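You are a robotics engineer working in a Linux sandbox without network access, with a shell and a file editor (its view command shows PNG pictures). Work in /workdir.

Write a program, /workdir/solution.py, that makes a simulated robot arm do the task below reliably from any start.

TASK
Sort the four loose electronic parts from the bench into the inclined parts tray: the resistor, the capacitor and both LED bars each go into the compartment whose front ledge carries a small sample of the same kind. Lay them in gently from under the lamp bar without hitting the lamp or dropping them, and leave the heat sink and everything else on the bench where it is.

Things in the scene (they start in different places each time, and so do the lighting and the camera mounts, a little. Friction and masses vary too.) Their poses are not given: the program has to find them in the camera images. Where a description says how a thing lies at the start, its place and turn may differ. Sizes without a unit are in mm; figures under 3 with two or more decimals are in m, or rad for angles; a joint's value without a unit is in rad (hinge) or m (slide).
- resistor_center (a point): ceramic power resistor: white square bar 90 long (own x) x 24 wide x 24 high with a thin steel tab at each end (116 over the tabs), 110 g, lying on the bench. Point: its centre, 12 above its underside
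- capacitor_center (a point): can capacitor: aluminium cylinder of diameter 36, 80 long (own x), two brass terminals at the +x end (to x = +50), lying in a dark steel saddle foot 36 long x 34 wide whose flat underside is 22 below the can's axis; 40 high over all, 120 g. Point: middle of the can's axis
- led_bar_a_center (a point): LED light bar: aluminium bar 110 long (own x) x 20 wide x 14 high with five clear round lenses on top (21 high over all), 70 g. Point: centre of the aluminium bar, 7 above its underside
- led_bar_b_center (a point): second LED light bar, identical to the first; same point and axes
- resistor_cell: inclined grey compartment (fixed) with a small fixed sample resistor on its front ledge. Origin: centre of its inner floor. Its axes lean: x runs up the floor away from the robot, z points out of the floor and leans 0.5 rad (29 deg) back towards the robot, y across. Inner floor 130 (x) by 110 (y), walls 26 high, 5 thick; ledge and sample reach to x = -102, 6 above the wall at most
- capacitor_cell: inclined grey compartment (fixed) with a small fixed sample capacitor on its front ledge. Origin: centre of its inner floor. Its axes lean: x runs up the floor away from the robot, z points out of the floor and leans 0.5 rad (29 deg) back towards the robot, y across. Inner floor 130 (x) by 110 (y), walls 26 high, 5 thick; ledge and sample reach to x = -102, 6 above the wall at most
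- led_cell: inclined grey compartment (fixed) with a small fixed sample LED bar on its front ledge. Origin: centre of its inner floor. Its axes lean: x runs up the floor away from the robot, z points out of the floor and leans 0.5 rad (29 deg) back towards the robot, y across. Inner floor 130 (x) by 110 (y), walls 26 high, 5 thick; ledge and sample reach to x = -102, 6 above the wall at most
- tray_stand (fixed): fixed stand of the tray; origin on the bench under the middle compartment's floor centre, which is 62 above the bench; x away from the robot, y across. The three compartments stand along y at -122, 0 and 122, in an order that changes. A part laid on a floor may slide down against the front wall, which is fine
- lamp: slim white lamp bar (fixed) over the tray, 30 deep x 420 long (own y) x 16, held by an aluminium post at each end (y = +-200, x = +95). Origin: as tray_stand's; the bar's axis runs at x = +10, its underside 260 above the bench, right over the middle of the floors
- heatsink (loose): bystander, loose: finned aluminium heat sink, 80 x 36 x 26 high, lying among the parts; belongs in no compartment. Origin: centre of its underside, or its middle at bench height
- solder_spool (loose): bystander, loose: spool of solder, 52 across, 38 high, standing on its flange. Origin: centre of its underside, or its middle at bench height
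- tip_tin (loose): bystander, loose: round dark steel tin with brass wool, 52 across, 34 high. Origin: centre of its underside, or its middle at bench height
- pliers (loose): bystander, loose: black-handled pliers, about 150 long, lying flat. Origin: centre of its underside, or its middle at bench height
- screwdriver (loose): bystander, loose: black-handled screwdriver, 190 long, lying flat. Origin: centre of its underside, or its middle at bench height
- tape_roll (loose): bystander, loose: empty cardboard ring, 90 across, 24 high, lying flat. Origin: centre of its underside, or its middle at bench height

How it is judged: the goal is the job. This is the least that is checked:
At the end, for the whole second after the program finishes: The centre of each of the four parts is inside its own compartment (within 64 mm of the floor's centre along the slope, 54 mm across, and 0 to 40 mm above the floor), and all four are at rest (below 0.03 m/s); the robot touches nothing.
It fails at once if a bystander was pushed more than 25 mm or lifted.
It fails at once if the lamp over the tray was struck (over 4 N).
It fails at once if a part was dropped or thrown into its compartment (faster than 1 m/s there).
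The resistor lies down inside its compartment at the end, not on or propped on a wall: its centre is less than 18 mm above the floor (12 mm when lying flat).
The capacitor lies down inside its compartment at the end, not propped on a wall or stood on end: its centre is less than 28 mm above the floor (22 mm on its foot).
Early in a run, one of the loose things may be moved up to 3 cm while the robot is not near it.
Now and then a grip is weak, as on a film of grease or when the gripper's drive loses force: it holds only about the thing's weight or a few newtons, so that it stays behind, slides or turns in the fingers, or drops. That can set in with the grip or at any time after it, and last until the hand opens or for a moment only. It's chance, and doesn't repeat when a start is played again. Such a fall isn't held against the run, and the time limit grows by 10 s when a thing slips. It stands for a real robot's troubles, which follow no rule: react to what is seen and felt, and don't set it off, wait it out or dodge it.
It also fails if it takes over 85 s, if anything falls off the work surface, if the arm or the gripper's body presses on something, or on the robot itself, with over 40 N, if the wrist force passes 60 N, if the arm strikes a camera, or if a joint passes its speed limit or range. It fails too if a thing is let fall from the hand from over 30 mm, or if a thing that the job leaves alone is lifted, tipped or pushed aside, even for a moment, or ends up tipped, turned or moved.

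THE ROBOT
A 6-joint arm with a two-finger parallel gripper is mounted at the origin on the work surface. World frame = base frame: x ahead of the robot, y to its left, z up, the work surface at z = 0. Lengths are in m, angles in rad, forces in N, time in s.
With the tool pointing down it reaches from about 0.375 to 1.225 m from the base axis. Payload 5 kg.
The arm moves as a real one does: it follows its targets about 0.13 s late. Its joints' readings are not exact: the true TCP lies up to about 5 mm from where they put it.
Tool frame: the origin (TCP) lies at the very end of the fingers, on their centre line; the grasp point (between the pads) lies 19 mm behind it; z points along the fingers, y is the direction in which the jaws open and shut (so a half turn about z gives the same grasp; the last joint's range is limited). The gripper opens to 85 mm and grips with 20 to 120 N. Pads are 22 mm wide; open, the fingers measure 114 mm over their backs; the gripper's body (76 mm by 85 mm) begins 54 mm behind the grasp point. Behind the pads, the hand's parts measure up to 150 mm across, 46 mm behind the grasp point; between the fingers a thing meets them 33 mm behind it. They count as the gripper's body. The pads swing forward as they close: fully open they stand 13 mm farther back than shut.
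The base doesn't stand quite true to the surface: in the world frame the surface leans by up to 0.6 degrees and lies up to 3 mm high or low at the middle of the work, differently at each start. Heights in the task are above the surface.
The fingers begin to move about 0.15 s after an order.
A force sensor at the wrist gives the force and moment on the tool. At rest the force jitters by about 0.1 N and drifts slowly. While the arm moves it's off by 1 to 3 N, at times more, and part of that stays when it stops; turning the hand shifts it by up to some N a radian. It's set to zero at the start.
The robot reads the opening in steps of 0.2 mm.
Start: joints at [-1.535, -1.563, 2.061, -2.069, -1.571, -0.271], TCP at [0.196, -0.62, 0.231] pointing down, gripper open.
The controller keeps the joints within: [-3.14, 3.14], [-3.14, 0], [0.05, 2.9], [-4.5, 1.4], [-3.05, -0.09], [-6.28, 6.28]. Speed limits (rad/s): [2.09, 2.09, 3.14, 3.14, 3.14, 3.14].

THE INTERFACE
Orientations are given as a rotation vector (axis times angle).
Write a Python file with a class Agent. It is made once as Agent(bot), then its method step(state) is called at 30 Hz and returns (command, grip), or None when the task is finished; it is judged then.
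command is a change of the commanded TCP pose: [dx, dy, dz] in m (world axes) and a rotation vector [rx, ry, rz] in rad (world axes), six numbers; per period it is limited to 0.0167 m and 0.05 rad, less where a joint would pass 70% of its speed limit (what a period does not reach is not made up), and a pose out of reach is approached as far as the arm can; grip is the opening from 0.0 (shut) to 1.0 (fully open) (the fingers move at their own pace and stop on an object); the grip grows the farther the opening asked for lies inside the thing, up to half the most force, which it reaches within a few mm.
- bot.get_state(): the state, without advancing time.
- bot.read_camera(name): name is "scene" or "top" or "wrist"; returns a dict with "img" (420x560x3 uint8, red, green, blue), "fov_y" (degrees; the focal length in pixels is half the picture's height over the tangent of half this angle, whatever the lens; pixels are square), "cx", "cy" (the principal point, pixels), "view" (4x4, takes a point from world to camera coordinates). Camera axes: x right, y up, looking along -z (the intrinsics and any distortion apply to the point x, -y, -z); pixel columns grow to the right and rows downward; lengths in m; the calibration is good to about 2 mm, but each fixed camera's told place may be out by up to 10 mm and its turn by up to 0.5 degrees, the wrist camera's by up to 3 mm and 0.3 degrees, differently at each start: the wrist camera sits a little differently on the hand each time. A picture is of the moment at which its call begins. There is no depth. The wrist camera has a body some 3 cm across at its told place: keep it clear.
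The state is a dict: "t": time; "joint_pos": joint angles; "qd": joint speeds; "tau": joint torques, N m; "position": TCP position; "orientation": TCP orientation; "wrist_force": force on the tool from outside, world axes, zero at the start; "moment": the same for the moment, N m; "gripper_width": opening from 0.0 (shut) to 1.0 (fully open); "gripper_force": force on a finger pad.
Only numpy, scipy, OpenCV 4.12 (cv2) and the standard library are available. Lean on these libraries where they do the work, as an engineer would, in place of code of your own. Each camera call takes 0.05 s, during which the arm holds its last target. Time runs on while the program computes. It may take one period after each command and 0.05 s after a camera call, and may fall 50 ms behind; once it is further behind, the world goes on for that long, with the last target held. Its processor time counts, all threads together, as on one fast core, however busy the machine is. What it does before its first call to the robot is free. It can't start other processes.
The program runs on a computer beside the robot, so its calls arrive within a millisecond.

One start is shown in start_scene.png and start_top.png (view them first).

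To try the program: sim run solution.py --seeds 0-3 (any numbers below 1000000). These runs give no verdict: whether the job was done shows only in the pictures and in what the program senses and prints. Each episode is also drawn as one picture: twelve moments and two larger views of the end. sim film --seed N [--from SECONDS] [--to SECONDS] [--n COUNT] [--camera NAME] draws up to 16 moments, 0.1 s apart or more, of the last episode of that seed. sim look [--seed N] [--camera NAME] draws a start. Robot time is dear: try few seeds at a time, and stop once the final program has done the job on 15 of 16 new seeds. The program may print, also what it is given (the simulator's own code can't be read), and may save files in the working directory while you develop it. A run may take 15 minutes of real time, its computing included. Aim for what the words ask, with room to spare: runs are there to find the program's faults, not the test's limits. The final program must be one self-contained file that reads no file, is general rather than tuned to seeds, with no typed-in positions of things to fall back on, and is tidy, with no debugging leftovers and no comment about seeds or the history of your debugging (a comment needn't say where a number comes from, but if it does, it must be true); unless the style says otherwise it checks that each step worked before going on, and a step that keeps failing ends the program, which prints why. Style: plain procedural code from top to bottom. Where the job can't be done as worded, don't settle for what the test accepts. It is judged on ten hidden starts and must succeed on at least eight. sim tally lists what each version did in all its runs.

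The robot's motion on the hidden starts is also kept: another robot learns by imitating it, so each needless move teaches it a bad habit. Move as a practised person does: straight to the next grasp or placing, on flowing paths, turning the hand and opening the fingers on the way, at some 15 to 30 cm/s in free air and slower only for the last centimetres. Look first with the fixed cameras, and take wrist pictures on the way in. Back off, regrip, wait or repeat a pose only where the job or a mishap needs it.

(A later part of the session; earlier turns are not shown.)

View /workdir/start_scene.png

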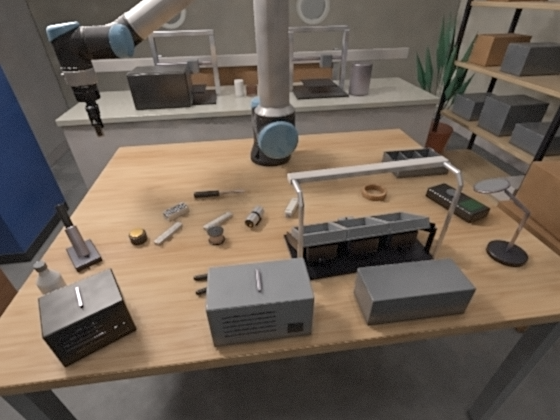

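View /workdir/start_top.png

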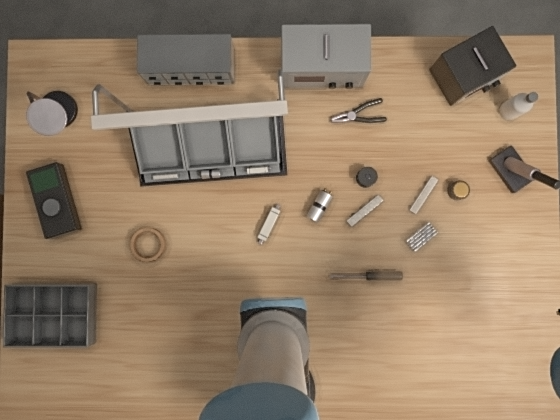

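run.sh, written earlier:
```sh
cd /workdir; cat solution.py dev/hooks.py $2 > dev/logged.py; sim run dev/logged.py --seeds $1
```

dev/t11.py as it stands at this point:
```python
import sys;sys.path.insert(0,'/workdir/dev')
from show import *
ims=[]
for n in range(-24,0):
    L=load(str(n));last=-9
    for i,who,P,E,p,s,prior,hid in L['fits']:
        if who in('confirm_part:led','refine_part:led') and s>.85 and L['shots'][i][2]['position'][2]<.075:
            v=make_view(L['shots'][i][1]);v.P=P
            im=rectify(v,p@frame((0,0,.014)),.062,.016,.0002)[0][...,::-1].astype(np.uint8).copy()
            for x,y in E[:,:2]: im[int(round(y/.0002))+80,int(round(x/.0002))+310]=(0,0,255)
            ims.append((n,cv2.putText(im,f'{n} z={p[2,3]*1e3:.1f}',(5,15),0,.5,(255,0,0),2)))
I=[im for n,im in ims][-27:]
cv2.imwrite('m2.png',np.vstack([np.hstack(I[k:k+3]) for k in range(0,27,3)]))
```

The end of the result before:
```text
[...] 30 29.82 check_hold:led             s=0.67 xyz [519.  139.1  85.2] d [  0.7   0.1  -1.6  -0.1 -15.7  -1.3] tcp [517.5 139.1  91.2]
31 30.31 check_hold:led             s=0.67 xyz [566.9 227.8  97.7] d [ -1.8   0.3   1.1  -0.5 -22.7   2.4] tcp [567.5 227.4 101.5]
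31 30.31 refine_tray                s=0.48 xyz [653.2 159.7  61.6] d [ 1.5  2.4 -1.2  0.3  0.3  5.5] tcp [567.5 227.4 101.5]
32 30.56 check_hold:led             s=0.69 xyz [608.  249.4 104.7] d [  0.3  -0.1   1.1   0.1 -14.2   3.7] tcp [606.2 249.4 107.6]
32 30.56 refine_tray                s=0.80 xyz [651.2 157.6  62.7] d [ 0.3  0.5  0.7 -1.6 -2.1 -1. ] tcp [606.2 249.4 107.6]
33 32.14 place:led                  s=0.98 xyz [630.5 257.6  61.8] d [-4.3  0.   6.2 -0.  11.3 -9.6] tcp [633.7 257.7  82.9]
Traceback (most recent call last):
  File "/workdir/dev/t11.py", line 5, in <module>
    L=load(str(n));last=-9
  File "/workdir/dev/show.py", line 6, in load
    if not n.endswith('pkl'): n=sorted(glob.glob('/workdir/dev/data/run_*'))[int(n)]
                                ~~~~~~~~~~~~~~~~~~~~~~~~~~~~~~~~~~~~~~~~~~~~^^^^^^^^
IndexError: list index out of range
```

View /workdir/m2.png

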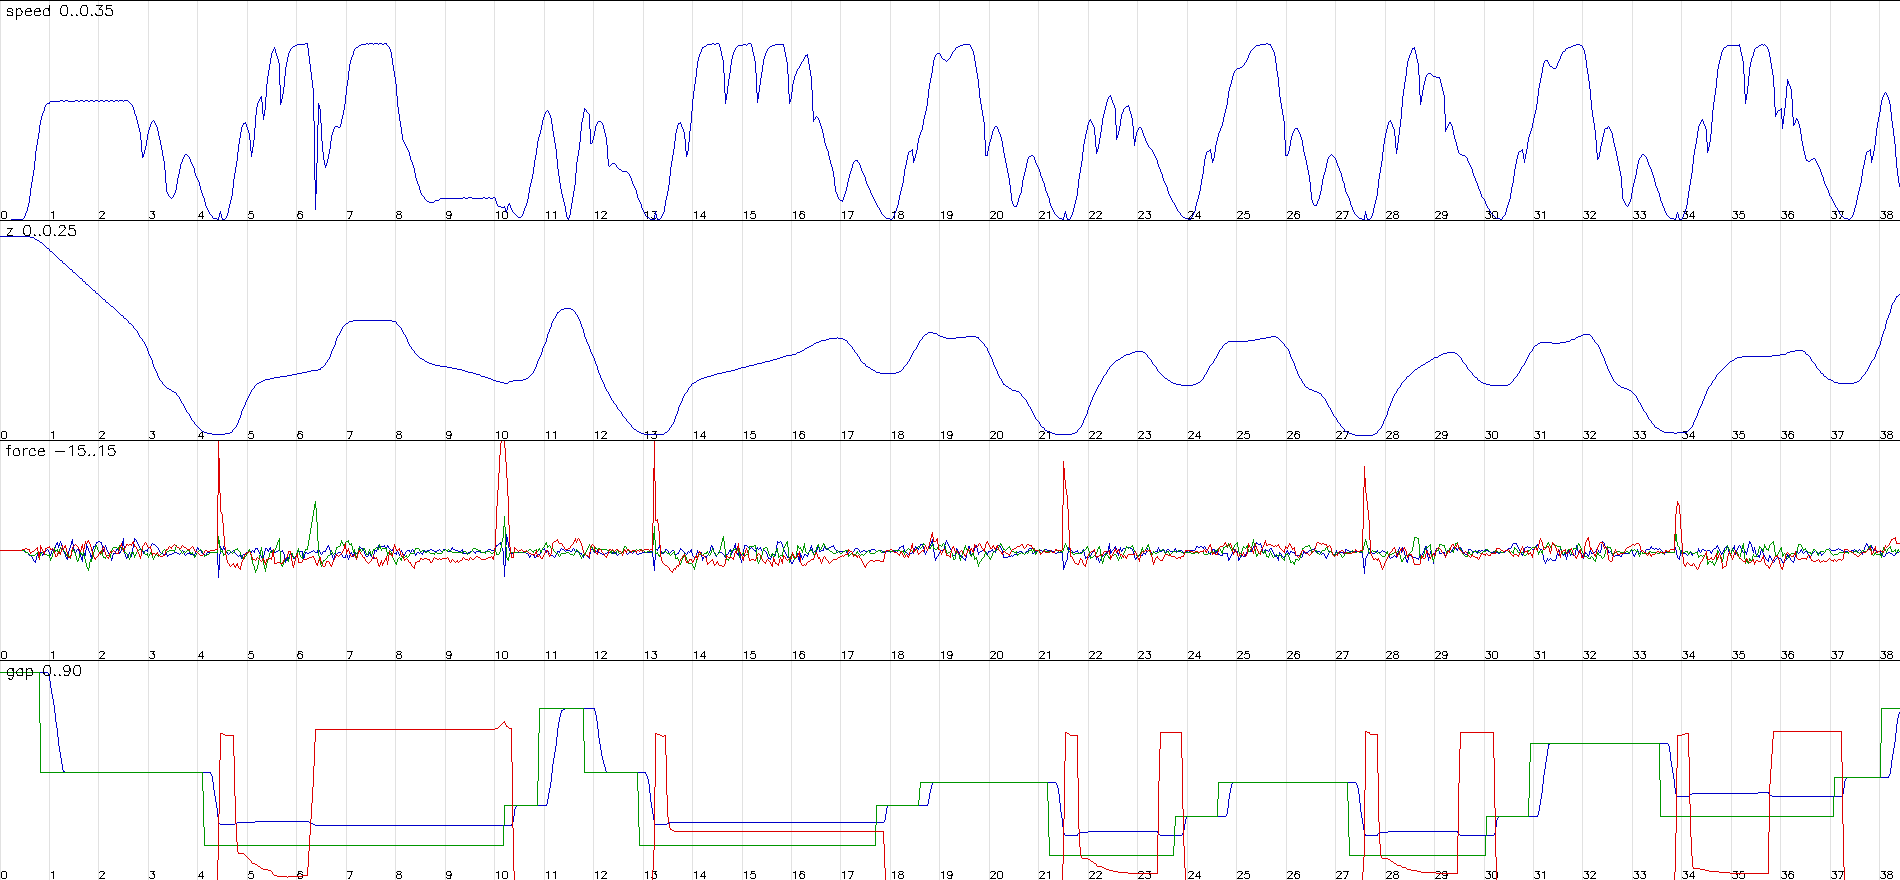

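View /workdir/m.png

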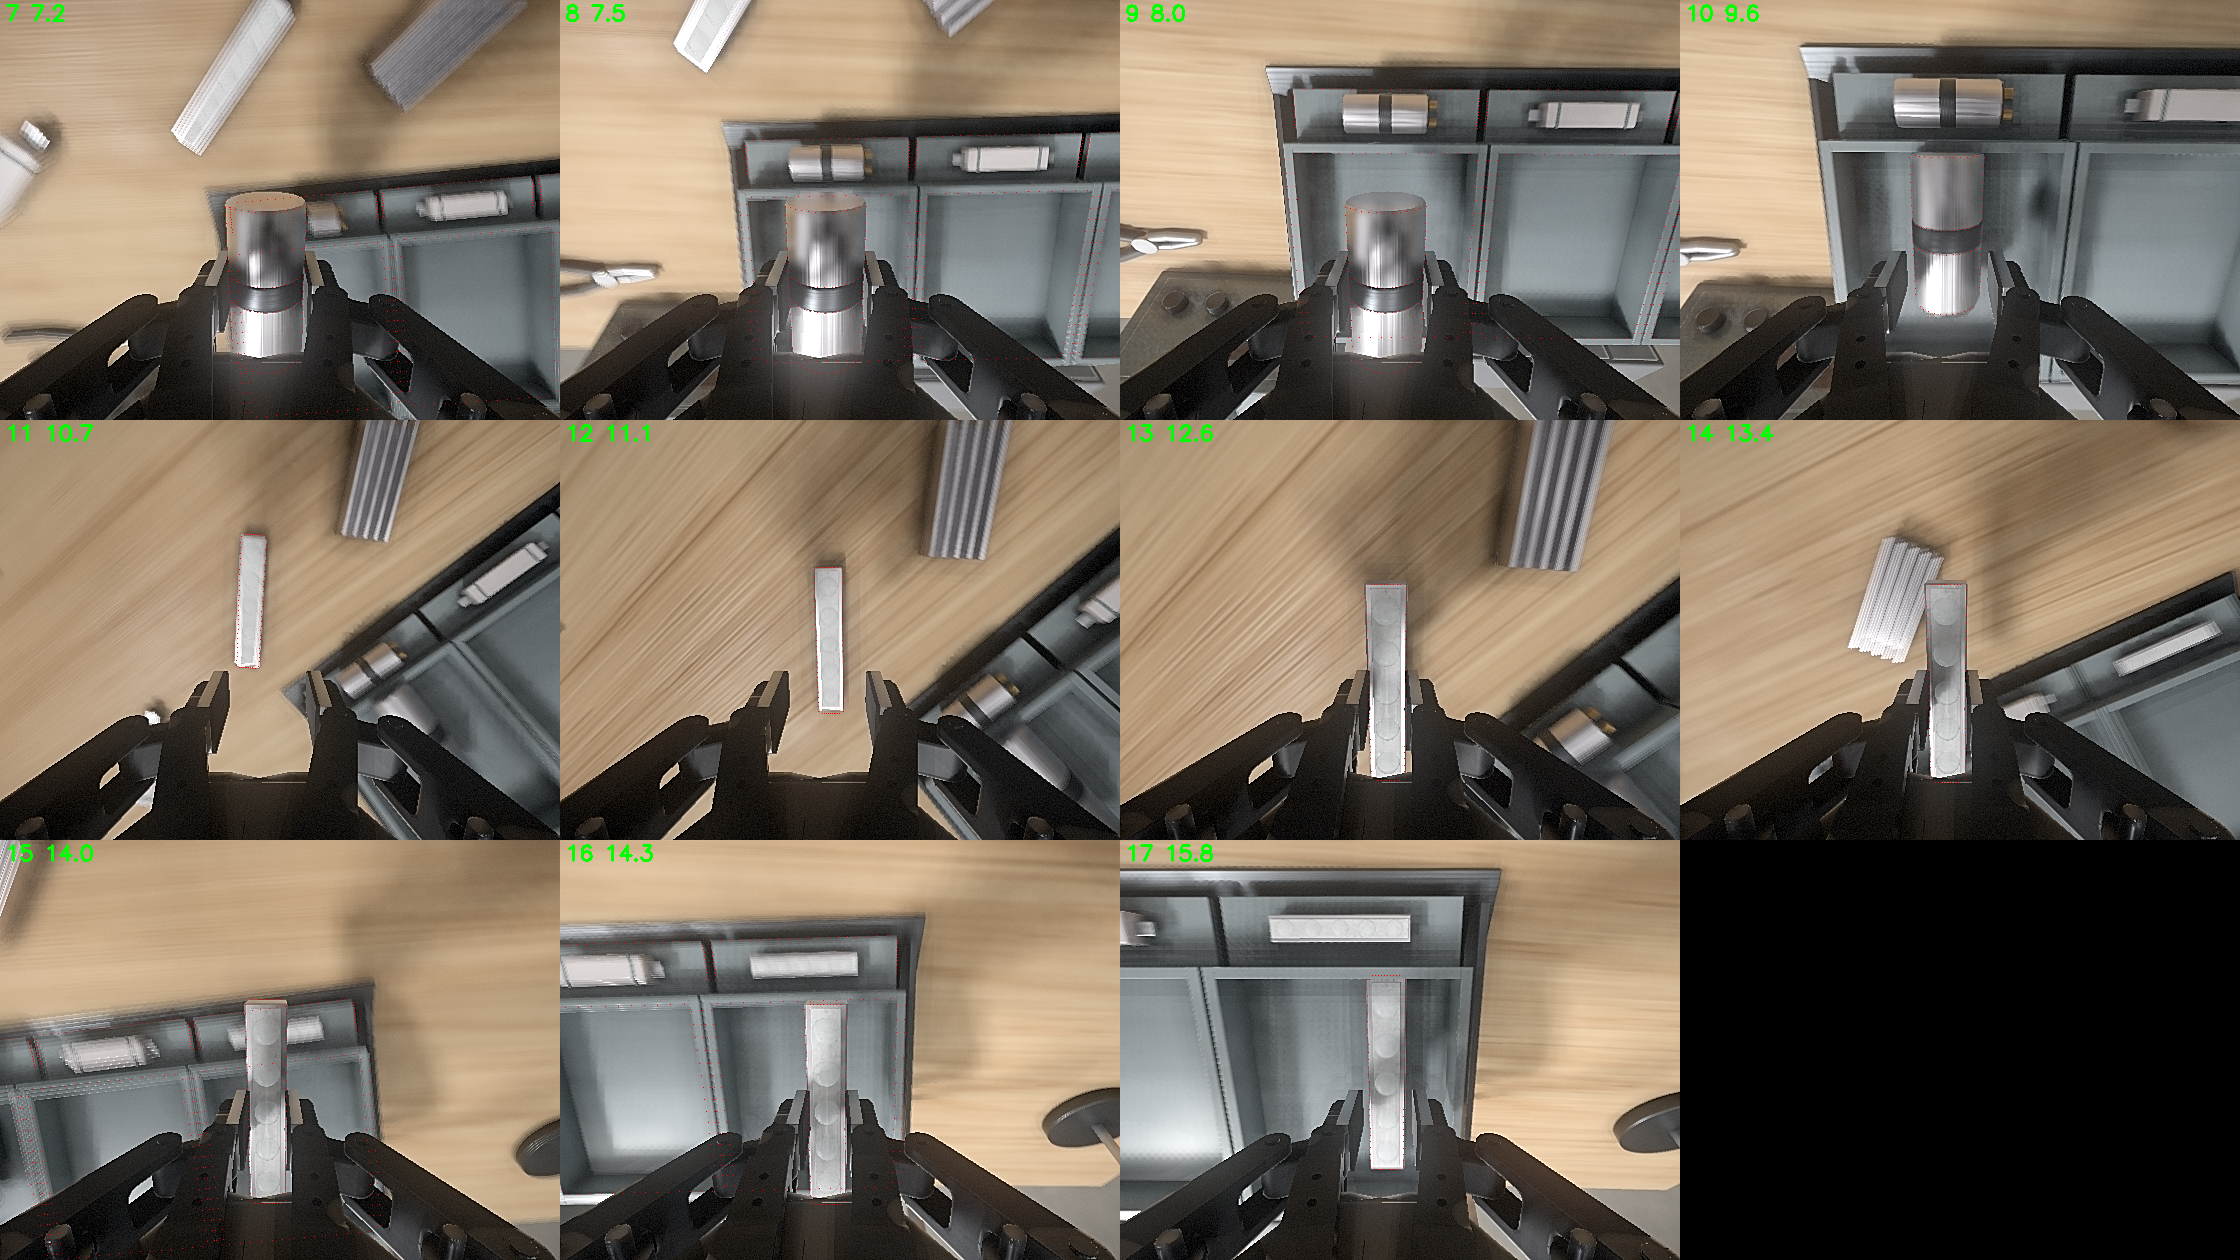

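```bash
cd /workdir; ls dev/data/run_* | wc -l; sed -i 's/range(-24,0)/range(-19,0)/' dev/t11.py; python3 dev/t11.py
```

View /workdir/m2.png

```text
22
```

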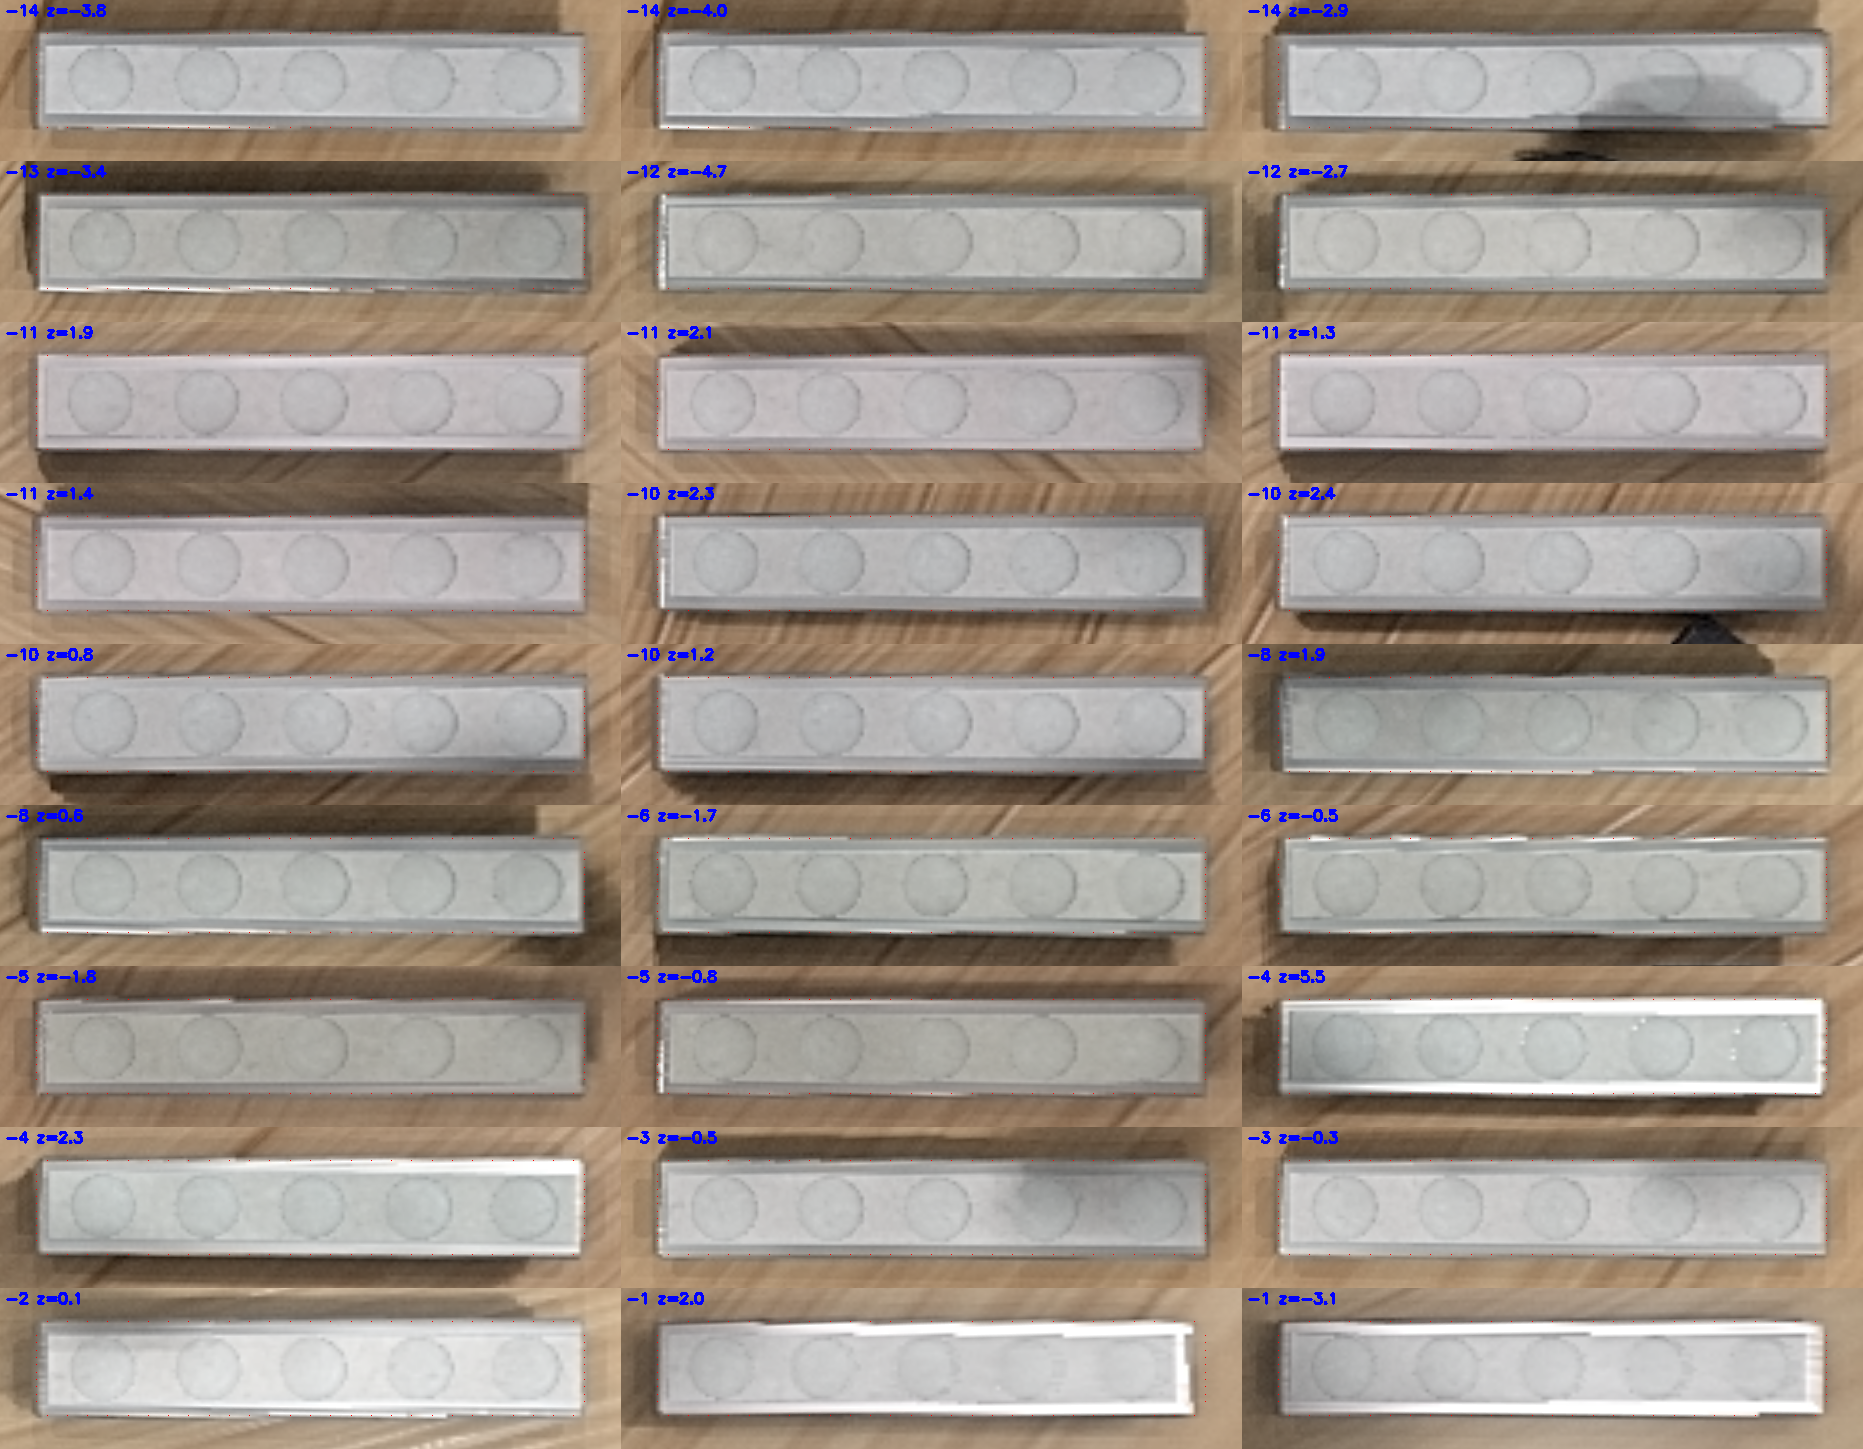

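```bash
cd /workdir && sed -n 1,600p solution.py
```

```bash
cd /workdir && sed -n 600,1200p solution.py
```

```bash
cd /workdir && ls dev dev/data; cat dev/run.sh dev/show.py dev/hooks.py dev/log*.py 2>/dev/null; cat dev/t11.py
```

```text
"""Sort a resistor, a capacitor and two LED bars into the inclined parts tray.

The top camera finds the parts, the tray and its samples. The wrist camera refines each pose on
the way in, by fitting the thing's known edges to the picture. The hand carries the camera on the
robot's side and leans with the tray's floor, which takes it in under the lamp.

Poses are 4x4 matrices in the world frame; lengths are in metres. The steps of the job are
generators that yield one command per control period.
"""
import itertools
from types import SimpleNamespace

import cv2
import numpy as np
from scipy.optimize import linear_sum_assignment
from scipy.spatial.transform import Rotation

cv2.setNumThreads(1)

# Parts. A part's frame lies at the middle of its underside, x along its length.
KINDS = ("resistor", "capacitor", "led")
WANTED = ("resistor", "capacitor", "led", "led")
BODY = {"resistor": (0.090, 0.024, 0.024), "capacitor": (0.080, 0.036, 0.040), "led": (0.110, 0.020, 0.014)}
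BOX = {"resistor": (0.116, 0.024, 0.024), "capacitor": (0.100, 0.036, 0.040), "led": (0.110, 0.020, 0.021)}
FACE = {"resistor": 0.024, "capacitor": 0.032, "led": 0.014}           # height of what is seen from above
CAN_RADIUS, CAN_AXIS, CAN_BAND = 0.018, 0.022, 0.0062
RESISTOR_BAND = (0.0324, 0.0356)
BEVEL = {"resistor": (0.0006, 0.0004), "capacitor": (0.0006, 0.0), "led": (0.0003, 0.0006)}   # ends, sides
TIP_HEIGHT = {"resistor": 0.007, "capacitor": 0.010, "led": 0.0045}    # fingertips over the underside
PLACE_X = {"resistor": 0.0, "capacitor": -0.007, "led": 0.0}           # along the compartment's slope
LED_Y, RELEASE_GAP = 0.021, 0.0025

# Tray and lamp.
SLOPE, FLOOR_HEIGHT, CELL_Y = 0.5, 0.062, (-0.122, 0.0, 0.122)
CELL_HALF_X, CELL_HALF_Y, WALL_HEIGHT, WALL = 0.065, 0.055, 0.026, 0.005
LEDGE_X, LEDGE_HALF_Y, LEDGE_Z = -0.1025, 0.0585, 0.006
SAMPLE_X, SAMPLE_SCALE = -0.087, 0.6
LAMP_X, LAMP_TOP, LAMP_SIZE, POST = 0.010, 0.276, (0.030, 0.420, 0.016), (0.095, 0.200)
LANE_X, LANE_Y = -0.135, 0.265      # the hand travels round the tray outside these (stand's axes)

# Robot.
MAX_OPENING, PAD_TIP_X, PAD_TIP_Z, PAD_CONTACT = 0.085, 0.0093, -0.013, (0, 0, -0.006)
WRIST_BACK, WRIST_LINK, ARM_OFFSET, LEAST_HEADING = 0.289, 0.120, 0.174, 0.8
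PERIOD, BLEND_TICKS = 1 / 30, 12
FAST, MEDIUM, SLOW, CREEP, TURN_RATE = 0.28, 0.18, 0.07, 0.012, 1.25
HOVER, GATE, CARRY = 0.115, 0.050, 0.080
BUMP_FORCE, LEVELLING_FORCE, MOST_SWING, ATTEMPTS = 8.0, 22.0, 0.45, 4

# Colour weights on log(red, green, blue) in which edges are sought.
BRIGHTNESS = [(0.3, 0.6, 0.1)]
GREYNESS = [(0, 0, 1), (-2, 0, 2)]


class Mishap(Exception):
    """A step did not work; it may be tried again."""


class Failure(Exception):
    """The job can't go on."""


# ---------------------------------------------------------------- geometry

def frame(xyz=(0, 0, 0), yaw=0.0, pitch=0.0, roll=0.0):
    pose = np.eye(4)
    pose[:3, :3] = Rotation.from_euler("ZYX", [yaw, pitch, roll]).as_matrix()
    pose[:3, 3] = xyz
    return pose


def nudge(pose, delta):
    """The pose moved by a shift and a rotation vector, both in its own axes."""
    step = np.eye(4)
    step[:3, :3] = Rotation.from_rotvec(delta[3:]).as_matrix()
    step[:3, 3] = delta[:3]
    return pose @ step


def offset(pose, other):
    """The nudge that takes pose to other."""
    step = np.linalg.inv(pose) @ other
    return np.r_[step[:3, 3], Rotation.from_matrix(step[:3, :3]).as_rotvec()]


def apply(pose, points):
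    return np.asarray(points) @ pose[:3, :3].T + pose[:3, 3]


def local(pose, points):
    return (np.asarray(points) - pose[:3, 3]) @ pose[:3, :3]


def distance(pose, other):
    return np.linalg.norm(pose[:3, 3] - other[:3, 3])


def cell_frame(tray, y=0.0):
    return tray @ frame((0, y, FLOOR_HEIGHT), pitch=-SLOPE)


def facing_away(pose, tray):
    """The same part's pose with its x axis away from the robot, so that the camera ends up on the
    robot's side. A bar lying right across is taken from the side nearer the start's heading."""
    return pose if pose[:3, 0] @ tray[:3, :3] @ (1, -0.5, 0) >= 0 else pose @ frame(yaw=np.pi)


def corners(kind, margin=0.0):
    x, y, z = np.array(BOX[kind]) / (2, 2, 1) + margin
    return np.array(list(itertools.product((-x, x), (-y, y), (-margin, z))))


def box_distance(points, boxes):
    """Each point's signed distance from the nearest box; a box is its (low, high) corners."""
    low, high = np.moveaxis(np.array(boxes), 1, 0)
    outside = np.maximum(low - points[:, None], points[:, None] - high)
    return (np.linalg.norm(np.maximum(outside, 0), axis=2) + np.minimum(outside.max(2), 0)).min(1)


def lamp_boxes():
    depth, length, height = LAMP_SIZE
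    boxes = [((LAMP_X - depth / 2, -length / 2, LAMP_TOP - height), (LAMP_X + depth / 2, length / 2, LAMP_TOP))]
    for y in (-POST[1], POST[1]):
        far = (POST[0] + 0.008, y + 0.008, LAMP_TOP)
        boxes += [((POST[0] - 0.008, y - 0.008, 0), far), ((LAMP_X, y - 0.008, LAMP_TOP - height), far)]
    return boxes


def tray_boxes():
    """Floors, ledges, samples and walls, in the frame of the middle compartment."""
    x, y, z = CELL_HALF_X, CELL_HALF_Y, WALL_HEIGHT
    boxes = [((LEDGE_X, -0.19, -0.06), (x + WALL, 0.19, 0.0)), ((LEDGE_X, -0.19, 0), (-x, 0.19, LEDGE_Z))]
    for c in CELL_Y:
        boxes.append(((SAMPLE_X - 0.011, c - 0.035, 0), (SAMPLE_X + 0.011, c + 0.035, z)))
        for wall_x, wall_y in ((-x - WALL, c - y - WALL), (x, c + y)):
            boxes += [((wall_x, c - y, 0), (wall_x + WALL, c + y, z)),
                      ((-x - WALL, wall_y, 0), (x + WALL, wall_y + WALL, z))]
    return boxes


def clearance(hand, tray):
    """The least gap between the hand, camera and wrist (as spheres) and the lamp. The tray counts
    too, as if 10 mm farther off."""
    spheres = [(0, 0, -back, 0.052 if back < 0.17 else 0.047) for back in np.arange(0.10, 0.33, 0.025)]
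    spheres += [(0.073, 0, -0.141, 0.024), (0, -0.052, -0.07, 0.02), (0, 0.052, -0.07, 0.02)]
    spheres = np.array(spheres)
    wrist = apply(hand, (0, 0, -WRIST_BACK))
    base_turn = np.arctan2(wrist[1], wrist[0]) - np.arcsin(min(ARM_OFFSET / np.hypot(*wrist[:2]), 1))
    link = np.cross(hand[:3, 2], (np.sin(base_turn), -np.cos(base_turn), 0))
    link = wrist + np.outer(np.linspace(0.2, 1.2, 6) * WRIST_LINK, link / np.linalg.norm(link))
    centres = np.vstack([apply(hand, spheres[:, :3]), link])
    gaps = np.minimum(box_distance(local(tray, centres), lamp_boxes()),
                      box_distance(local(cell_frame(tray), centres), tray_boxes()) + 0.010)
    return (gaps - np.r_[spheres[:, 3], [0.048] * len(link)]).min()


# ---------------------------------------------------------------- pictures

def make_view(shot, correction=(0, 0, 0)):
    """A picture with its projection matrix P, the camera's place and the bench's colour."""
    image = shot["img"].astype(np.float32)
    f = image.shape[0] / 2 / np.tan(np.radians(shot["fov_y"]) / 2)
    K = np.array([[f, 0, shot["cx"]], [0, f, shot["cy"]], [0, 0, 1]])
    to_camera = np.diag([1, -1, -1, 1]) @ shot["view"] @ frame(correction)
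    pixels = image[::6, ::6].reshape(-1, 3)
    warm = pixels[(pixels[:, 0] > 1.2 * pixels[:, 2]) & (pixels[:, 0] > 70)]
    return SimpleNamespace(image=image, P=K @ to_camera[:3], eye=np.linalg.inv(to_camera)[:3, 3],
                           wood=np.median(warm if len(warm) else pixels, axis=0),
                           hidden=np.zeros(image.shape[:2], np.uint8))


def project(view, points):
    h = np.asarray(points) @ view.P[:, :3].T + view.P[:, 3]
    return h[..., :2] / np.maximum(h[..., 2:], 1e-3)


def hide_hand(view, hand, opening):
    """Mark the pixels that the fingers and their links cover (outline in pixels from the tips)."""
    tip, side = project(view, apply(hand, [(PAD_TIP_X, 0, 0), (PAD_TIP_X, opening / 2, 0)]))
    gap = abs(side[0] - tip[0])
    outline = np.array([(gap - 2, -4), (gap + 24, -4), (gap + 50, 10), (gap + 64, 33), (gap + 108, 39),
                        (300, 130), (300, 200), (0, 200), (0, 99), (min(gap, 55) - 4, 99), (gap - 3, 45)])
    for s in (-1, 1):
        cv2.fillPoly(view.hidden, [(tip + outline * (s, 1)).astype(np.int32)], 1)


def hull_in(view, points):
    return cv2.convexHull(project(view, points).clip(-5000, 5000).astype(np.int32))


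def hide_hull(view, points):
    cv2.fillConvexPoly(view.hidden, hull_in(view, points), 1)


def hide_front_wall(view, tray):
    """The front wall and ledge, which cover the lower end of a part on the floor."""
    outline = [(x, y, WALL_HEIGHT) for x, y in ((LEDGE_X, -0.19), (LEDGE_X, 0.19), (-0.0625, 0.19), (-0.0625, -0.19))]
    hide_hull(view, apply(cell_frame(tray), outline))


def rectify(view, plane, half_x, half_y, step):
    """The picture resampled on a frame's xy plane (columns along x, rows along y), and which of
    its pixels are really seen."""
    nx, ny = round(half_x / step), round(half_y / step)
    grid = np.array([[step, 0, -nx * step], [0, step, -ny * step], [0, 0, 1]])
    H = (view.P @ plane)[:, [0, 1, 3]] @ grid
    size, flags = (2 * nx + 1, 2 * ny + 1), cv2.INTER_LINEAR | cv2.WARP_INVERSE_MAP
    return (cv2.warpPerspective(view.image, H, size, flags=flags),
            cv2.warpPerspective(view.hidden, H, size, flags=flags, borderValue=1) == 0)


def whiteness(image, wood):
    """0 on wood in light or shade and on black; about 1 on grey as bright as the wood."""
    excess_blue = image[..., 2] - wood[2] / wood[0] * image[..., 0]
    return np.clip(excess_blue / max(wood[0] - wood[2], 10), -0.1, 1.0)


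def lightness(image, wood):
    """Sets the parts off from the tray, which is a darker and bluer grey."""
    return (1.6 * image[..., 0] - 0.6 * image[..., 2]) / 130


def template(kind, step, half_size, scale=1.0):
    """The bright pattern of a part seen from above, columns along its length."""
    length, width, _ = np.array(BODY[kind]) * scale
    extent = BOX[kind][0] * scale / 2
    nx, ny = (round(half / step) for half in half_size)
    y, x = np.abs(np.mgrid[-ny:ny + 1, -nx:nx + 1] * step)

    def within(coordinate, limit):
        return np.clip((limit - coordinate) / step + 0.5, 0, 1)

    pattern = within(x, length / 2) * within(y, width / 2)
    if kind == "resistor":
        pattern = np.maximum(pattern, 0.5 * within(x, extent) * within(y, 0.005 * scale))
    if kind == "capacitor":
        pattern *= (1 - within(x, CAN_BAND * scale)) * np.clip(1.1 - (2 * y / width) ** 2, 0, 1)
    return pattern.astype(np.float32)


def search(view, plane, pattern, reach, angles, step, feature, faint=0.12):
    """Best correlation of a pattern on a frame's xy plane within reach of its origin, and its
    pose. Contrast below `faint` scores low."""
    ny, nx = np.array(pattern.shape) // 2
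    pattern = pattern - pattern.mean()
    pattern /= np.linalg.norm(pattern) * np.sqrt(pattern.size)
    best = (-1.0, plane)
    for angle in angles:
        turned = plane @ frame(yaw=angle)
        values = feature(rectify(view, turned, reach + nx * step, reach + ny * step, step)[0], view.wood)
        mean, square = (cv2.blur(v, pattern.shape[::-1])[ny:-ny, nx:-nx] for v in (values, values ** 2))
        scores = cv2.matchTemplate(values, pattern, cv2.TM_CCORR) / np.sqrt(square - mean ** 2 + faint ** 2)
        _, score, _, at = cv2.minMaxLoc(scores)
        if score > best[0]:
            best = (score, turned @ frame((*(np.array(at) - len(scores) // 2) * step, 0)))
    return best


def match(view, kind, near, reach, angles, step, feature=whiteness):
    """Best score and pose of a part lying on the xy plane of `near`."""
    half_size = np.array(BOX[kind][:2]) / 2 + 0.008
    if kind == "capacitor" and feature is lightness:
        half_size = (0.03, 0.012)       # only its band stands out against the tray
    pattern = template(kind, step, half_size)
    score, pose = search(view, near @ frame((0, 0, FACE[kind])), pattern, reach, angles, step, feature)
    return score, pose @ frame((0, 0, -FACE[kind]))


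# ---------------------------------------------------------------- edge fitting

def line(start, end, bright=(0, 0, 0), spacing=0.004):
    """Edge samples along a line: rows of point, direction, and the way to the brighter side
    (zero if either side may be the brighter)."""
    start, end = np.array(start, float), np.array(end, float)
    length = np.linalg.norm(end - start)
    n = max(2, round(length / spacing))
    points = start + np.outer((np.arange(n) + 0.5) / n, end - start)
    return np.hstack([points, np.tile((end - start) / length, (n, 1)), np.tile(bright, (n, 1))])


def can_arc(x, bright):
    a = np.linspace(-0.9, 0.9, 11)
    zero = np.zeros_like(a)
    return np.c_[zero + x, CAN_RADIUS * np.sin(a), CAN_AXIS + CAN_RADIUS * np.cos(a),
                 zero, np.cos(a), -np.sin(a), zero + bright, zero, zero]


def part_edges(kind, eye):
    """A part's clear edges, for a camera at `eye` in the part's frame."""
    length, width, top = BODY[kind]
    x, y = np.array([length, width]) / 2 - BEVEL[kind]
    edges = []
    for s in (-1, 1):
        if kind == "capacitor":
            to_eye = np.array([eye[1], eye[2] - CAN_AXIS])
            a = np.arctan2(*to_eye) + s * np.arccos(min(CAN_RADIUS / np.linalg.norm(to_eye), 1))
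            side = (CAN_RADIUS * np.sin(a), CAN_AXIS + CAN_RADIUS * np.cos(a))
            edges += [line((-x, *side), (x, *side)), can_arc(s * x, -s), can_arc(s * CAN_BAND, s)]
            continue
        across = [(x, -s)] if kind == "led" or s * eye[0] < x else []
        if kind == "resistor":
            across += [(RESISTOR_BAND[0], -s), (RESISTOR_BAND[1], s)]
        edges.append(line((-x, s * y, top), (x, s * y, top), (0, -s, 0)))
        edges += [line((s * at, 0.002 - y, top), (s * at, y - 0.002, top), (bright, 0, 0), 0.0015)
                  for at, bright in across]
    return np.vstack(edges)


def tray_edges():
    """Ledge outlines and wall tops, in the frame of the middle compartment."""
    x, y, z, edges = CELL_HALF_X, CELL_HALF_Y, WALL_HEIGHT, []
    for c in CELL_Y:
        edges.append(line((LEDGE_X, c - y, LEDGE_Z), (LEDGE_X, c + y, LEDGE_Z), (1, 0, 0), 0.006))
        for s in (-1, 1):
            side = c + s * LEDGE_HALF_Y
            edges += [line((LEDGE_X + 0.002, side, LEDGE_Z), (-0.078, side, LEDGE_Z), (0, -s, 0), 0.002),
                      line((-x, c + s * (y + WALL), z), (x, c + s * (y + WALL), z), (0, -s, 0), 0.008),
                      line((-x, c + s * y, z), (x, c + s * y, z), (0, s, 0), 0.008),
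                      line((s * x, c - y, z), (s * x, c + y, z), (s, 0, 0), 0.008)]
    return np.vstack(edges)


def fingertip_edges():
    """The tips of the fully open pads, in the tool's frame."""
    x, y, z = PAD_TIP_X, MAX_OPENING / 2, PAD_TIP_Z
    return np.vstack([edge for s in (-1, 1) for edge in (
        line((-0.008, s * y, z), (0.006, s * y, z), (0, -s, 0), 0.001),
        line((x, s * (y + 0.0015), z), (x, s * (y + 0.005), z), (1, 0, 0), 0.0004))])


def edge_profiles(view, edges, pose, reach, channels):
    """Edge strength (0 to 1) across each visible sample, at whole pixels from -reach to reach,
    and how many pixels each sample moves across its edge per unit of nudge. None if unseen."""
    at = project(view, apply(pose, edges[:, :3]))
    height, width = view.hidden.shape
    column, row = np.clip(np.round(at), 0, (width - 1, height - 1)).astype(int).T
    seen = (view.hidden[row, column] == 0) & (np.minimum(column, row) > 2)
    seen &= (column < width - 3) & (row < height - 3)
    if seen.mean() < 0.2:
        return None
    edges, at = edges[seen], at[seen]

    def moved(by):
        return (project(view, apply(pose, edges[:, :3] + 1e-4 * by)) - at) / 1e-4

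    along = moved(edges[:, 3:6])
    along /= np.linalg.norm(along, axis=1, keepdims=True) + 1e-9
    across = np.c_[-along[:, 1], along[:, 0]]
    sign = np.sign((moved(edges[:, 6:]) * across).sum(1).round(3))[:, None, None]
    shifts = np.stack([(moved(axis) * across).sum(1) for axis in np.eye(3)], 1)
    grid = at[:, None] + np.arange(-reach - 1, reach + 2)[None, :, None] * across[:, None]
    colours = sum(cv2.remap(view.image, (grid + k * along[:, None]).astype(np.float32), None,
                            cv2.INTER_LINEAR, borderMode=cv2.BORDER_REPLICATE) for k in (-1.5, 0, 1.5)) / 3
    values = np.log(colours + 12) @ np.transpose(channels)
    slope = values[:, 2:] - values[:, :-2]
    strength = np.linalg.norm(np.where(sign == 0, slope, np.maximum(slope * sign, 0)), axis=2)
    return strength / (strength + 0.3), np.c_[shifts, np.cross(edges[:, :3], shifts)]


def vote(view, edges, pose, spans, counts, channels):
    """The pose on a grid of nudges (half span and count for each axis) with the strongest edges."""
    reach = 50
    profiles = edge_profiles(view, edges, pose, reach, channels)
    if profiles is None:
        return pose
    strength, jacobian = profiles
    strength = cv2.GaussianBlur(strength.astype(np.float32), (7, 1), 1.3)
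    axes = [np.linspace(-span, span, count) for span, count in zip(spans, counts)]
    grid = np.stack(np.meshgrid(*axes), -1).reshape(-1, 6)
    columns = jacobian.astype(np.float32) @ grid.T.astype(np.float32) + reach
    rows = np.indices(columns.shape, np.float32)[0]
    return nudge(pose, grid[cv2.remap(strength, columns, rows, cv2.INTER_LINEAR).sum(0).argmax()])


def fit_edges(view, edges, pose, prior, sigma, channels):
    """Refine a pose on the picture's edges; where they say little it stays within sigma of the
    prior. Returns the pose and the share of the visible samples that lie on an edge."""
    for reach in (5, 3, 2):
        profiles = edge_profiles(view, edges, pose, reach + 1, channels)
        if profiles is None:
            return prior, 0.0
        strength, jacobian = profiles
        nearness = np.exp(-0.5 * (np.arange(-reach, reach + 1) / (1.2 * reach)) ** 2)
        k = (strength[:, 1:-1] * nearness).argmax(1) + 1
        a, b, c = (strength[np.arange(len(k)), k + i] for i in (-1, 0, 1))
        peak = k - reach - 1 + np.clip((c - a) / np.maximum(2 * (2 * b - a - c), 1e-6), -0.5, 0.5)
        found, pull, error = b > 0.12, offset(pose, prior) / sigma, 0.0
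        for _ in range(5):
            weight = found * np.sqrt(b / (1 + (4 * error / reach) ** 2))
            system = np.vstack([jacobian * sigma * weight[:, None], np.eye(6)])
            delta = np.linalg.lstsq(system, np.r_[peak * weight, pull], rcond=None)[0] * sigma
            error = jacobian @ delta - peak
        pose = nudge(pose, delta)
    return pose, np.mean(found & (np.abs(error) < 1.0))


def fit_part(view, kind, pose, sigma):
    edges = part_edges(kind, local(pose, view.eye))
    return fit_edges(view, edges, pose, pose, np.array(sigma), GREYNESS)


def calibrate_wrist(shot, hand):
    """How far off the wrist camera shows things (tool axes), judged by the open fingertips."""
    view, edges = make_view(shot), fingertip_edges()
    start = vote(view, edges, hand, (0.005, 0.005, 0.004, 0, 0, 0), (11, 11, 5, 1, 1, 1), BRIGHTNESS)
    seen, support = fit_edges(view, edges, start, hand, np.repeat([0.002, 1e-5], 3), BRIGHTNESS)
    shift = offset(hand, seen)[:3]
    return shift if support > 0.7 and np.abs(shift).max() < 0.005 else np.zeros(3)


# ---------------------------------------------------------------- survey from above

def find_tray(view):
    """The tray stand's pose, from the lamp bar above it and then the tray's own edges."""
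    def lamp_white(image, wood):
        return whiteness(image, wood) * np.minimum(image[..., 0] / wood[0], 1.2)

    lamp = frame((*view.eye[:2], LAMP_TOP))
    for reach, angles, step in ((0.45, np.arange(-0.8, 0.81, 0.05), 0.006),
                                (0.014, np.arange(-0.04, 0.041, 0.005), 0.002)):
        shape = [2 * round(side / 2 / step - 0.4) + 1 for side in LAMP_SIZE[1::-1]]
        pattern = np.pad(np.ones(shape, np.float32), round(0.012 / step))
        score, lamp = search(view, lamp, pattern, reach, angles, step, lamp_white)
    if score < 0.55:
        raise Failure("the top camera does not show the tray's lamp")
    tray = lamp @ frame((-LAMP_X, 0, -LAMP_TOP))
    edges = tray_edges()
    ledges = edges[edges[:, 2] < WALL_HEIGHT / 2]
    cell = vote(view, ledges, cell_frame(tray), (0.01, 0.01, 0, 0, 0, 0), (21, 21, 1, 1, 1, 1), BRIGHTNESS)
    return tray @ frame((*local(tray, cell[:3, 3])[:2], 0))


def sample_scores(view, tray, step):
    """How much better than the others each kind (column) matches each ledge's sample (row)."""
    scores = np.zeros((3, 3))
    for i, y in enumerate(CELL_Y):
        ledge = cell_frame(tray, y) @ frame((SAMPLE_X, 0, LEDGE_Z), yaw=np.pi / 2)
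        if rectify(view, ledge @ frame((0, 0, 0.012)), 0.04, 0.008, step)[1].mean() < 0.97:
            continue
        for j, kind in enumerate(KINDS):
            pattern = template(kind, step, (0.042, 0.010), SAMPLE_SCALE)
            face = ledge @ frame((0, 0, SAMPLE_SCALE * FACE[kind]))
            scores[i, j] = search(view, face, pattern, 0.003, [0], step, lightness, 0.03)[0]
    return scores - scores.mean(1, keepdims=True)


def assign_cells(scores):
    """Each kind's compartment, as its y on the stand."""
    return {KINDS[j]: CELL_Y[i] for i, j in zip(*linear_sum_assignment(scores, maximize=True))}


def has_dark_band(view, pose):
    """Tells the capacitor from the heat sink, which is the same size."""
    shade = rectify(view, pose @ frame((0, 0, FACE["capacitor"])), 0.028, 0.008, 0.002)[0][..., 1].mean(0)
    return shade[11:18].min() < 0.7 * min(shade[:8].mean(), shade[-8:].mean())


def find_parts(view, tray):
    """Everything on the bench that looks like a part, as (score, kind, pose), the best first."""
    step, centre = 0.004, frame((*view.eye[:2], 0.02))
    image, seen = rectify(view, centre, 0.55, 0.72, step)
    white = whiteness(image, view.wood)
    solid = ((white > 0.35) | (image[..., 0] < 0.4 * view.wood[0]) | ~seen).astype(np.uint8)
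    bulky = cv2.dilate(cv2.morphologyEx(solid, cv2.MORPH_OPEN, np.ones((15, 15))), np.ones((5, 5)))
    density = cv2.GaussianBlur(white * (bulky == 0), (0, 0), 3)
    found = []
    while density.max() > 0.12:
        at = cv2.minMaxLoc(density)[3]
        cv2.circle(density, at, 11, 0, -1)
        spot = frame((*(np.array(at) - np.array(density.shape[::-1]) // 2) * step + centre[:2, 3], 0))
        x, y, _ = local(tray, spot[:3, 3])
        if not 0.3 < np.hypot(*spot[:2, 3]) < 1.0 or (x > -0.11 and abs(y) < 0.2):
            continue
        score, rough = match(view, "resistor", spot, 0.036, np.arange(0, np.pi, 0.26), step)
        if score < 0.5 or any(distance(rough, pose) < 0.02 for _, _, pose in found):
            continue
        fits = [(*match(view, kind, rough, 0.015, np.arange(-0.18, 0.19, 0.06), 0.0025), kind) for kind in KINDS]
        score, pose, kind = max(fits, key=lambda fit: fit[0])
        if kind == "capacitor" and not has_dark_band(view, pose):
            continue
        if score > 0.68 and all(distance(pose, other) > 0.02 for _, _, other in found):
            found.append((score, kind, facing_away(pose, tray)))
    return sorted(found, key=lambda item: -item[0])


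def survey(arm):
    """What the job needs to know of the bench, from the top camera."""
    view = make_view(arm.bot.read_camera("top"))
    tray = find_tray(view)
    found, parts = find_parts(view, tray), []
    for kind in WANTED:
        index = next((i for i, item in enumerate(found) if item[1] == kind), None)
        if index is None:
            raise Failure(f"the top camera does not show the {kind}")
        parts.append(SimpleNamespace(kind=kind, pose=found.pop(index)[2], state="waiting", attempts=0,
                                     handled=False, crowded=False, rests_on="bench"))
    return SimpleNamespace(tray=tray, tray_from_top=tray, tray_checked=False, parts=parts,
                           samples=sample_scores(view, tray, 0.001), bench_points=[])


# ---------------------------------------------------------------- motion
# A waypoint is (x, y, z, heading, lean about x, lean about y). A lead point runs along the route
# at the set speeds; the command is its moving average, which rounds the corners, starts and stops.

def hand_pose(waypoint):
    pose = frame(waypoint[:3], yaw=waypoint[3], roll=np.pi)
    pose[:3, :3] = Rotation.from_rotvec((*waypoint[4:], 0)).as_matrix() @ pose[:3, :3]
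    return pose


def waypoint(hand):
    """The heading is kept within the one turn that the last joint's range allows."""
    lean = Rotation.align_vectors([hand[:3, 2]], [(0, 0, -1)])[0]
    x_axis = lean.inv().apply(hand[:3, 0])
    heading = (np.arctan2(x_axis[1], x_axis[0]) - LEAST_HEADING) % (2 * np.pi) + LEAST_HEADING
    return np.r_[hand[:3, 3], heading, lean.as_rotvec()[:2]]


def measured_hand(state):
    return nudge(frame(state["position"]), np.r_[0, 0, 0, state["orientation"]])


def make_arm(bot, state):
    start = waypoint(measured_hand(state))
    return SimpleNamespace(bot=bot, state=state, route=[], lead=start, sent=start,
                           trail=np.tile(start, (BLEND_TICKS, 1)), opening=MAX_OPENING,
                           held_width=None, camera_shift=np.zeros(3))


def finger_gap(arm):
    return arm.state["gripper_width"] * MAX_OPENING


def tick(arm):
    """Advance the route by one period. Raises a Mishap if a held part is gone."""
    time = PERIOD
    while arm.route and time > 0:
        target, speed = arm.route[0]
        gap = target - arm.lead
        needed = max(np.linalg.norm(gap[:3]) / speed, np.linalg.norm(gap[3:]) / TURN_RATE, 1e-9)
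        arm.lead = arm.lead + gap * min(1.0, time / needed)
        if needed <= time:
            arm.route.pop(0)
        time -= needed
    arm.trail = np.vstack([arm.trail[1:], arm.lead])
    step = np.average(arm.trail, axis=0, weights=np.sqrt(np.hanning(BLEND_TICKS + 2)[1:-1])) - arm.sent
    step /= max(1.0, np.linalg.norm(step[:3]) / 0.016, np.linalg.norm(step[3:]) / 0.048)
    turn = hand_pose(arm.sent + step)[:3, :3] @ hand_pose(arm.sent)[:3, :3].T
    arm.sent = arm.sent + step
    yield np.r_[step[:3], Rotation.from_matrix(turn).as_rotvec()], arm.opening / MAX_OPENING
    if arm.held_width is not None and finger_gap(arm) < arm.held_width - 0.004:
        arm.held_width = None
        raise Mishap("it slipped out of the fingers")


def route_done(arm):
    return not arm.route and np.abs(arm.sent - arm.lead).max() < 2e-4


def halt(arm):
    """Stop at once: the command, which runs ahead of the arm, is taken back to just above it."""
    arm.lead = np.r_[apply(measured_hand(arm.state), (0, 0, -0.003)), arm.sent[3:]]
    arm.route, arm.trail = [], np.tile(arm.lead, (BLEND_TICKS, 1))


def follow(arm, until=lambda hand: False, limit=np.inf):
    """Follow the route to its end, or until the measured hand pose meets the condition. Stops and
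    returns True if the wrist force changes by more than the limit."""
    resting_force = arm.state["wrist_force"]
    while not route_done(arm) and not until(measured_hand(arm.state)):
        yield from tick(arm)
        if np.linalg.norm(arm.state["wrist_force"] - resting_force) > limit:
            halt(arm)
            yield from tick(arm)
            return True
    return False


def wait(arm, seconds, until=lambda: False):
    for _ in range(round(seconds / PERIOD)):
        if until():
            return
        yield from tick(arm)


def backed_off(hand, by):
    return waypoint(hand @ frame((0, 0, -by)))


def travel(tray, start, end, height):
    """Legs from one waypoint to another, round the front of the tray and its lamp, with the TCP at
    least `height` above the bench in between. The hand leans only on its way in and out."""
    a, b = local(tray, [start[:3], end[:3]])
    inside = [p[0] > LANE_X and abs(p[1]) < 0.19 for p in (a, b)]
    crossing = [p for p in np.linspace(a, b, 25) if p[0] > LANE_X + 0.01 and abs(p[1]) < LANE_Y - 0.01]
    points = []
    if crossing and np.linalg.norm((a - b)[:2]) > 0.06:
        for p, other, within in ((a, b, inside[0]), (b, a, inside[1])):
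            if within:
                slant = np.clip(other[1] - p[1], -0.05, 0.05)
                points.append((LANE_X, p[1] + slant, max(height, p[2] - 0.015)))
```

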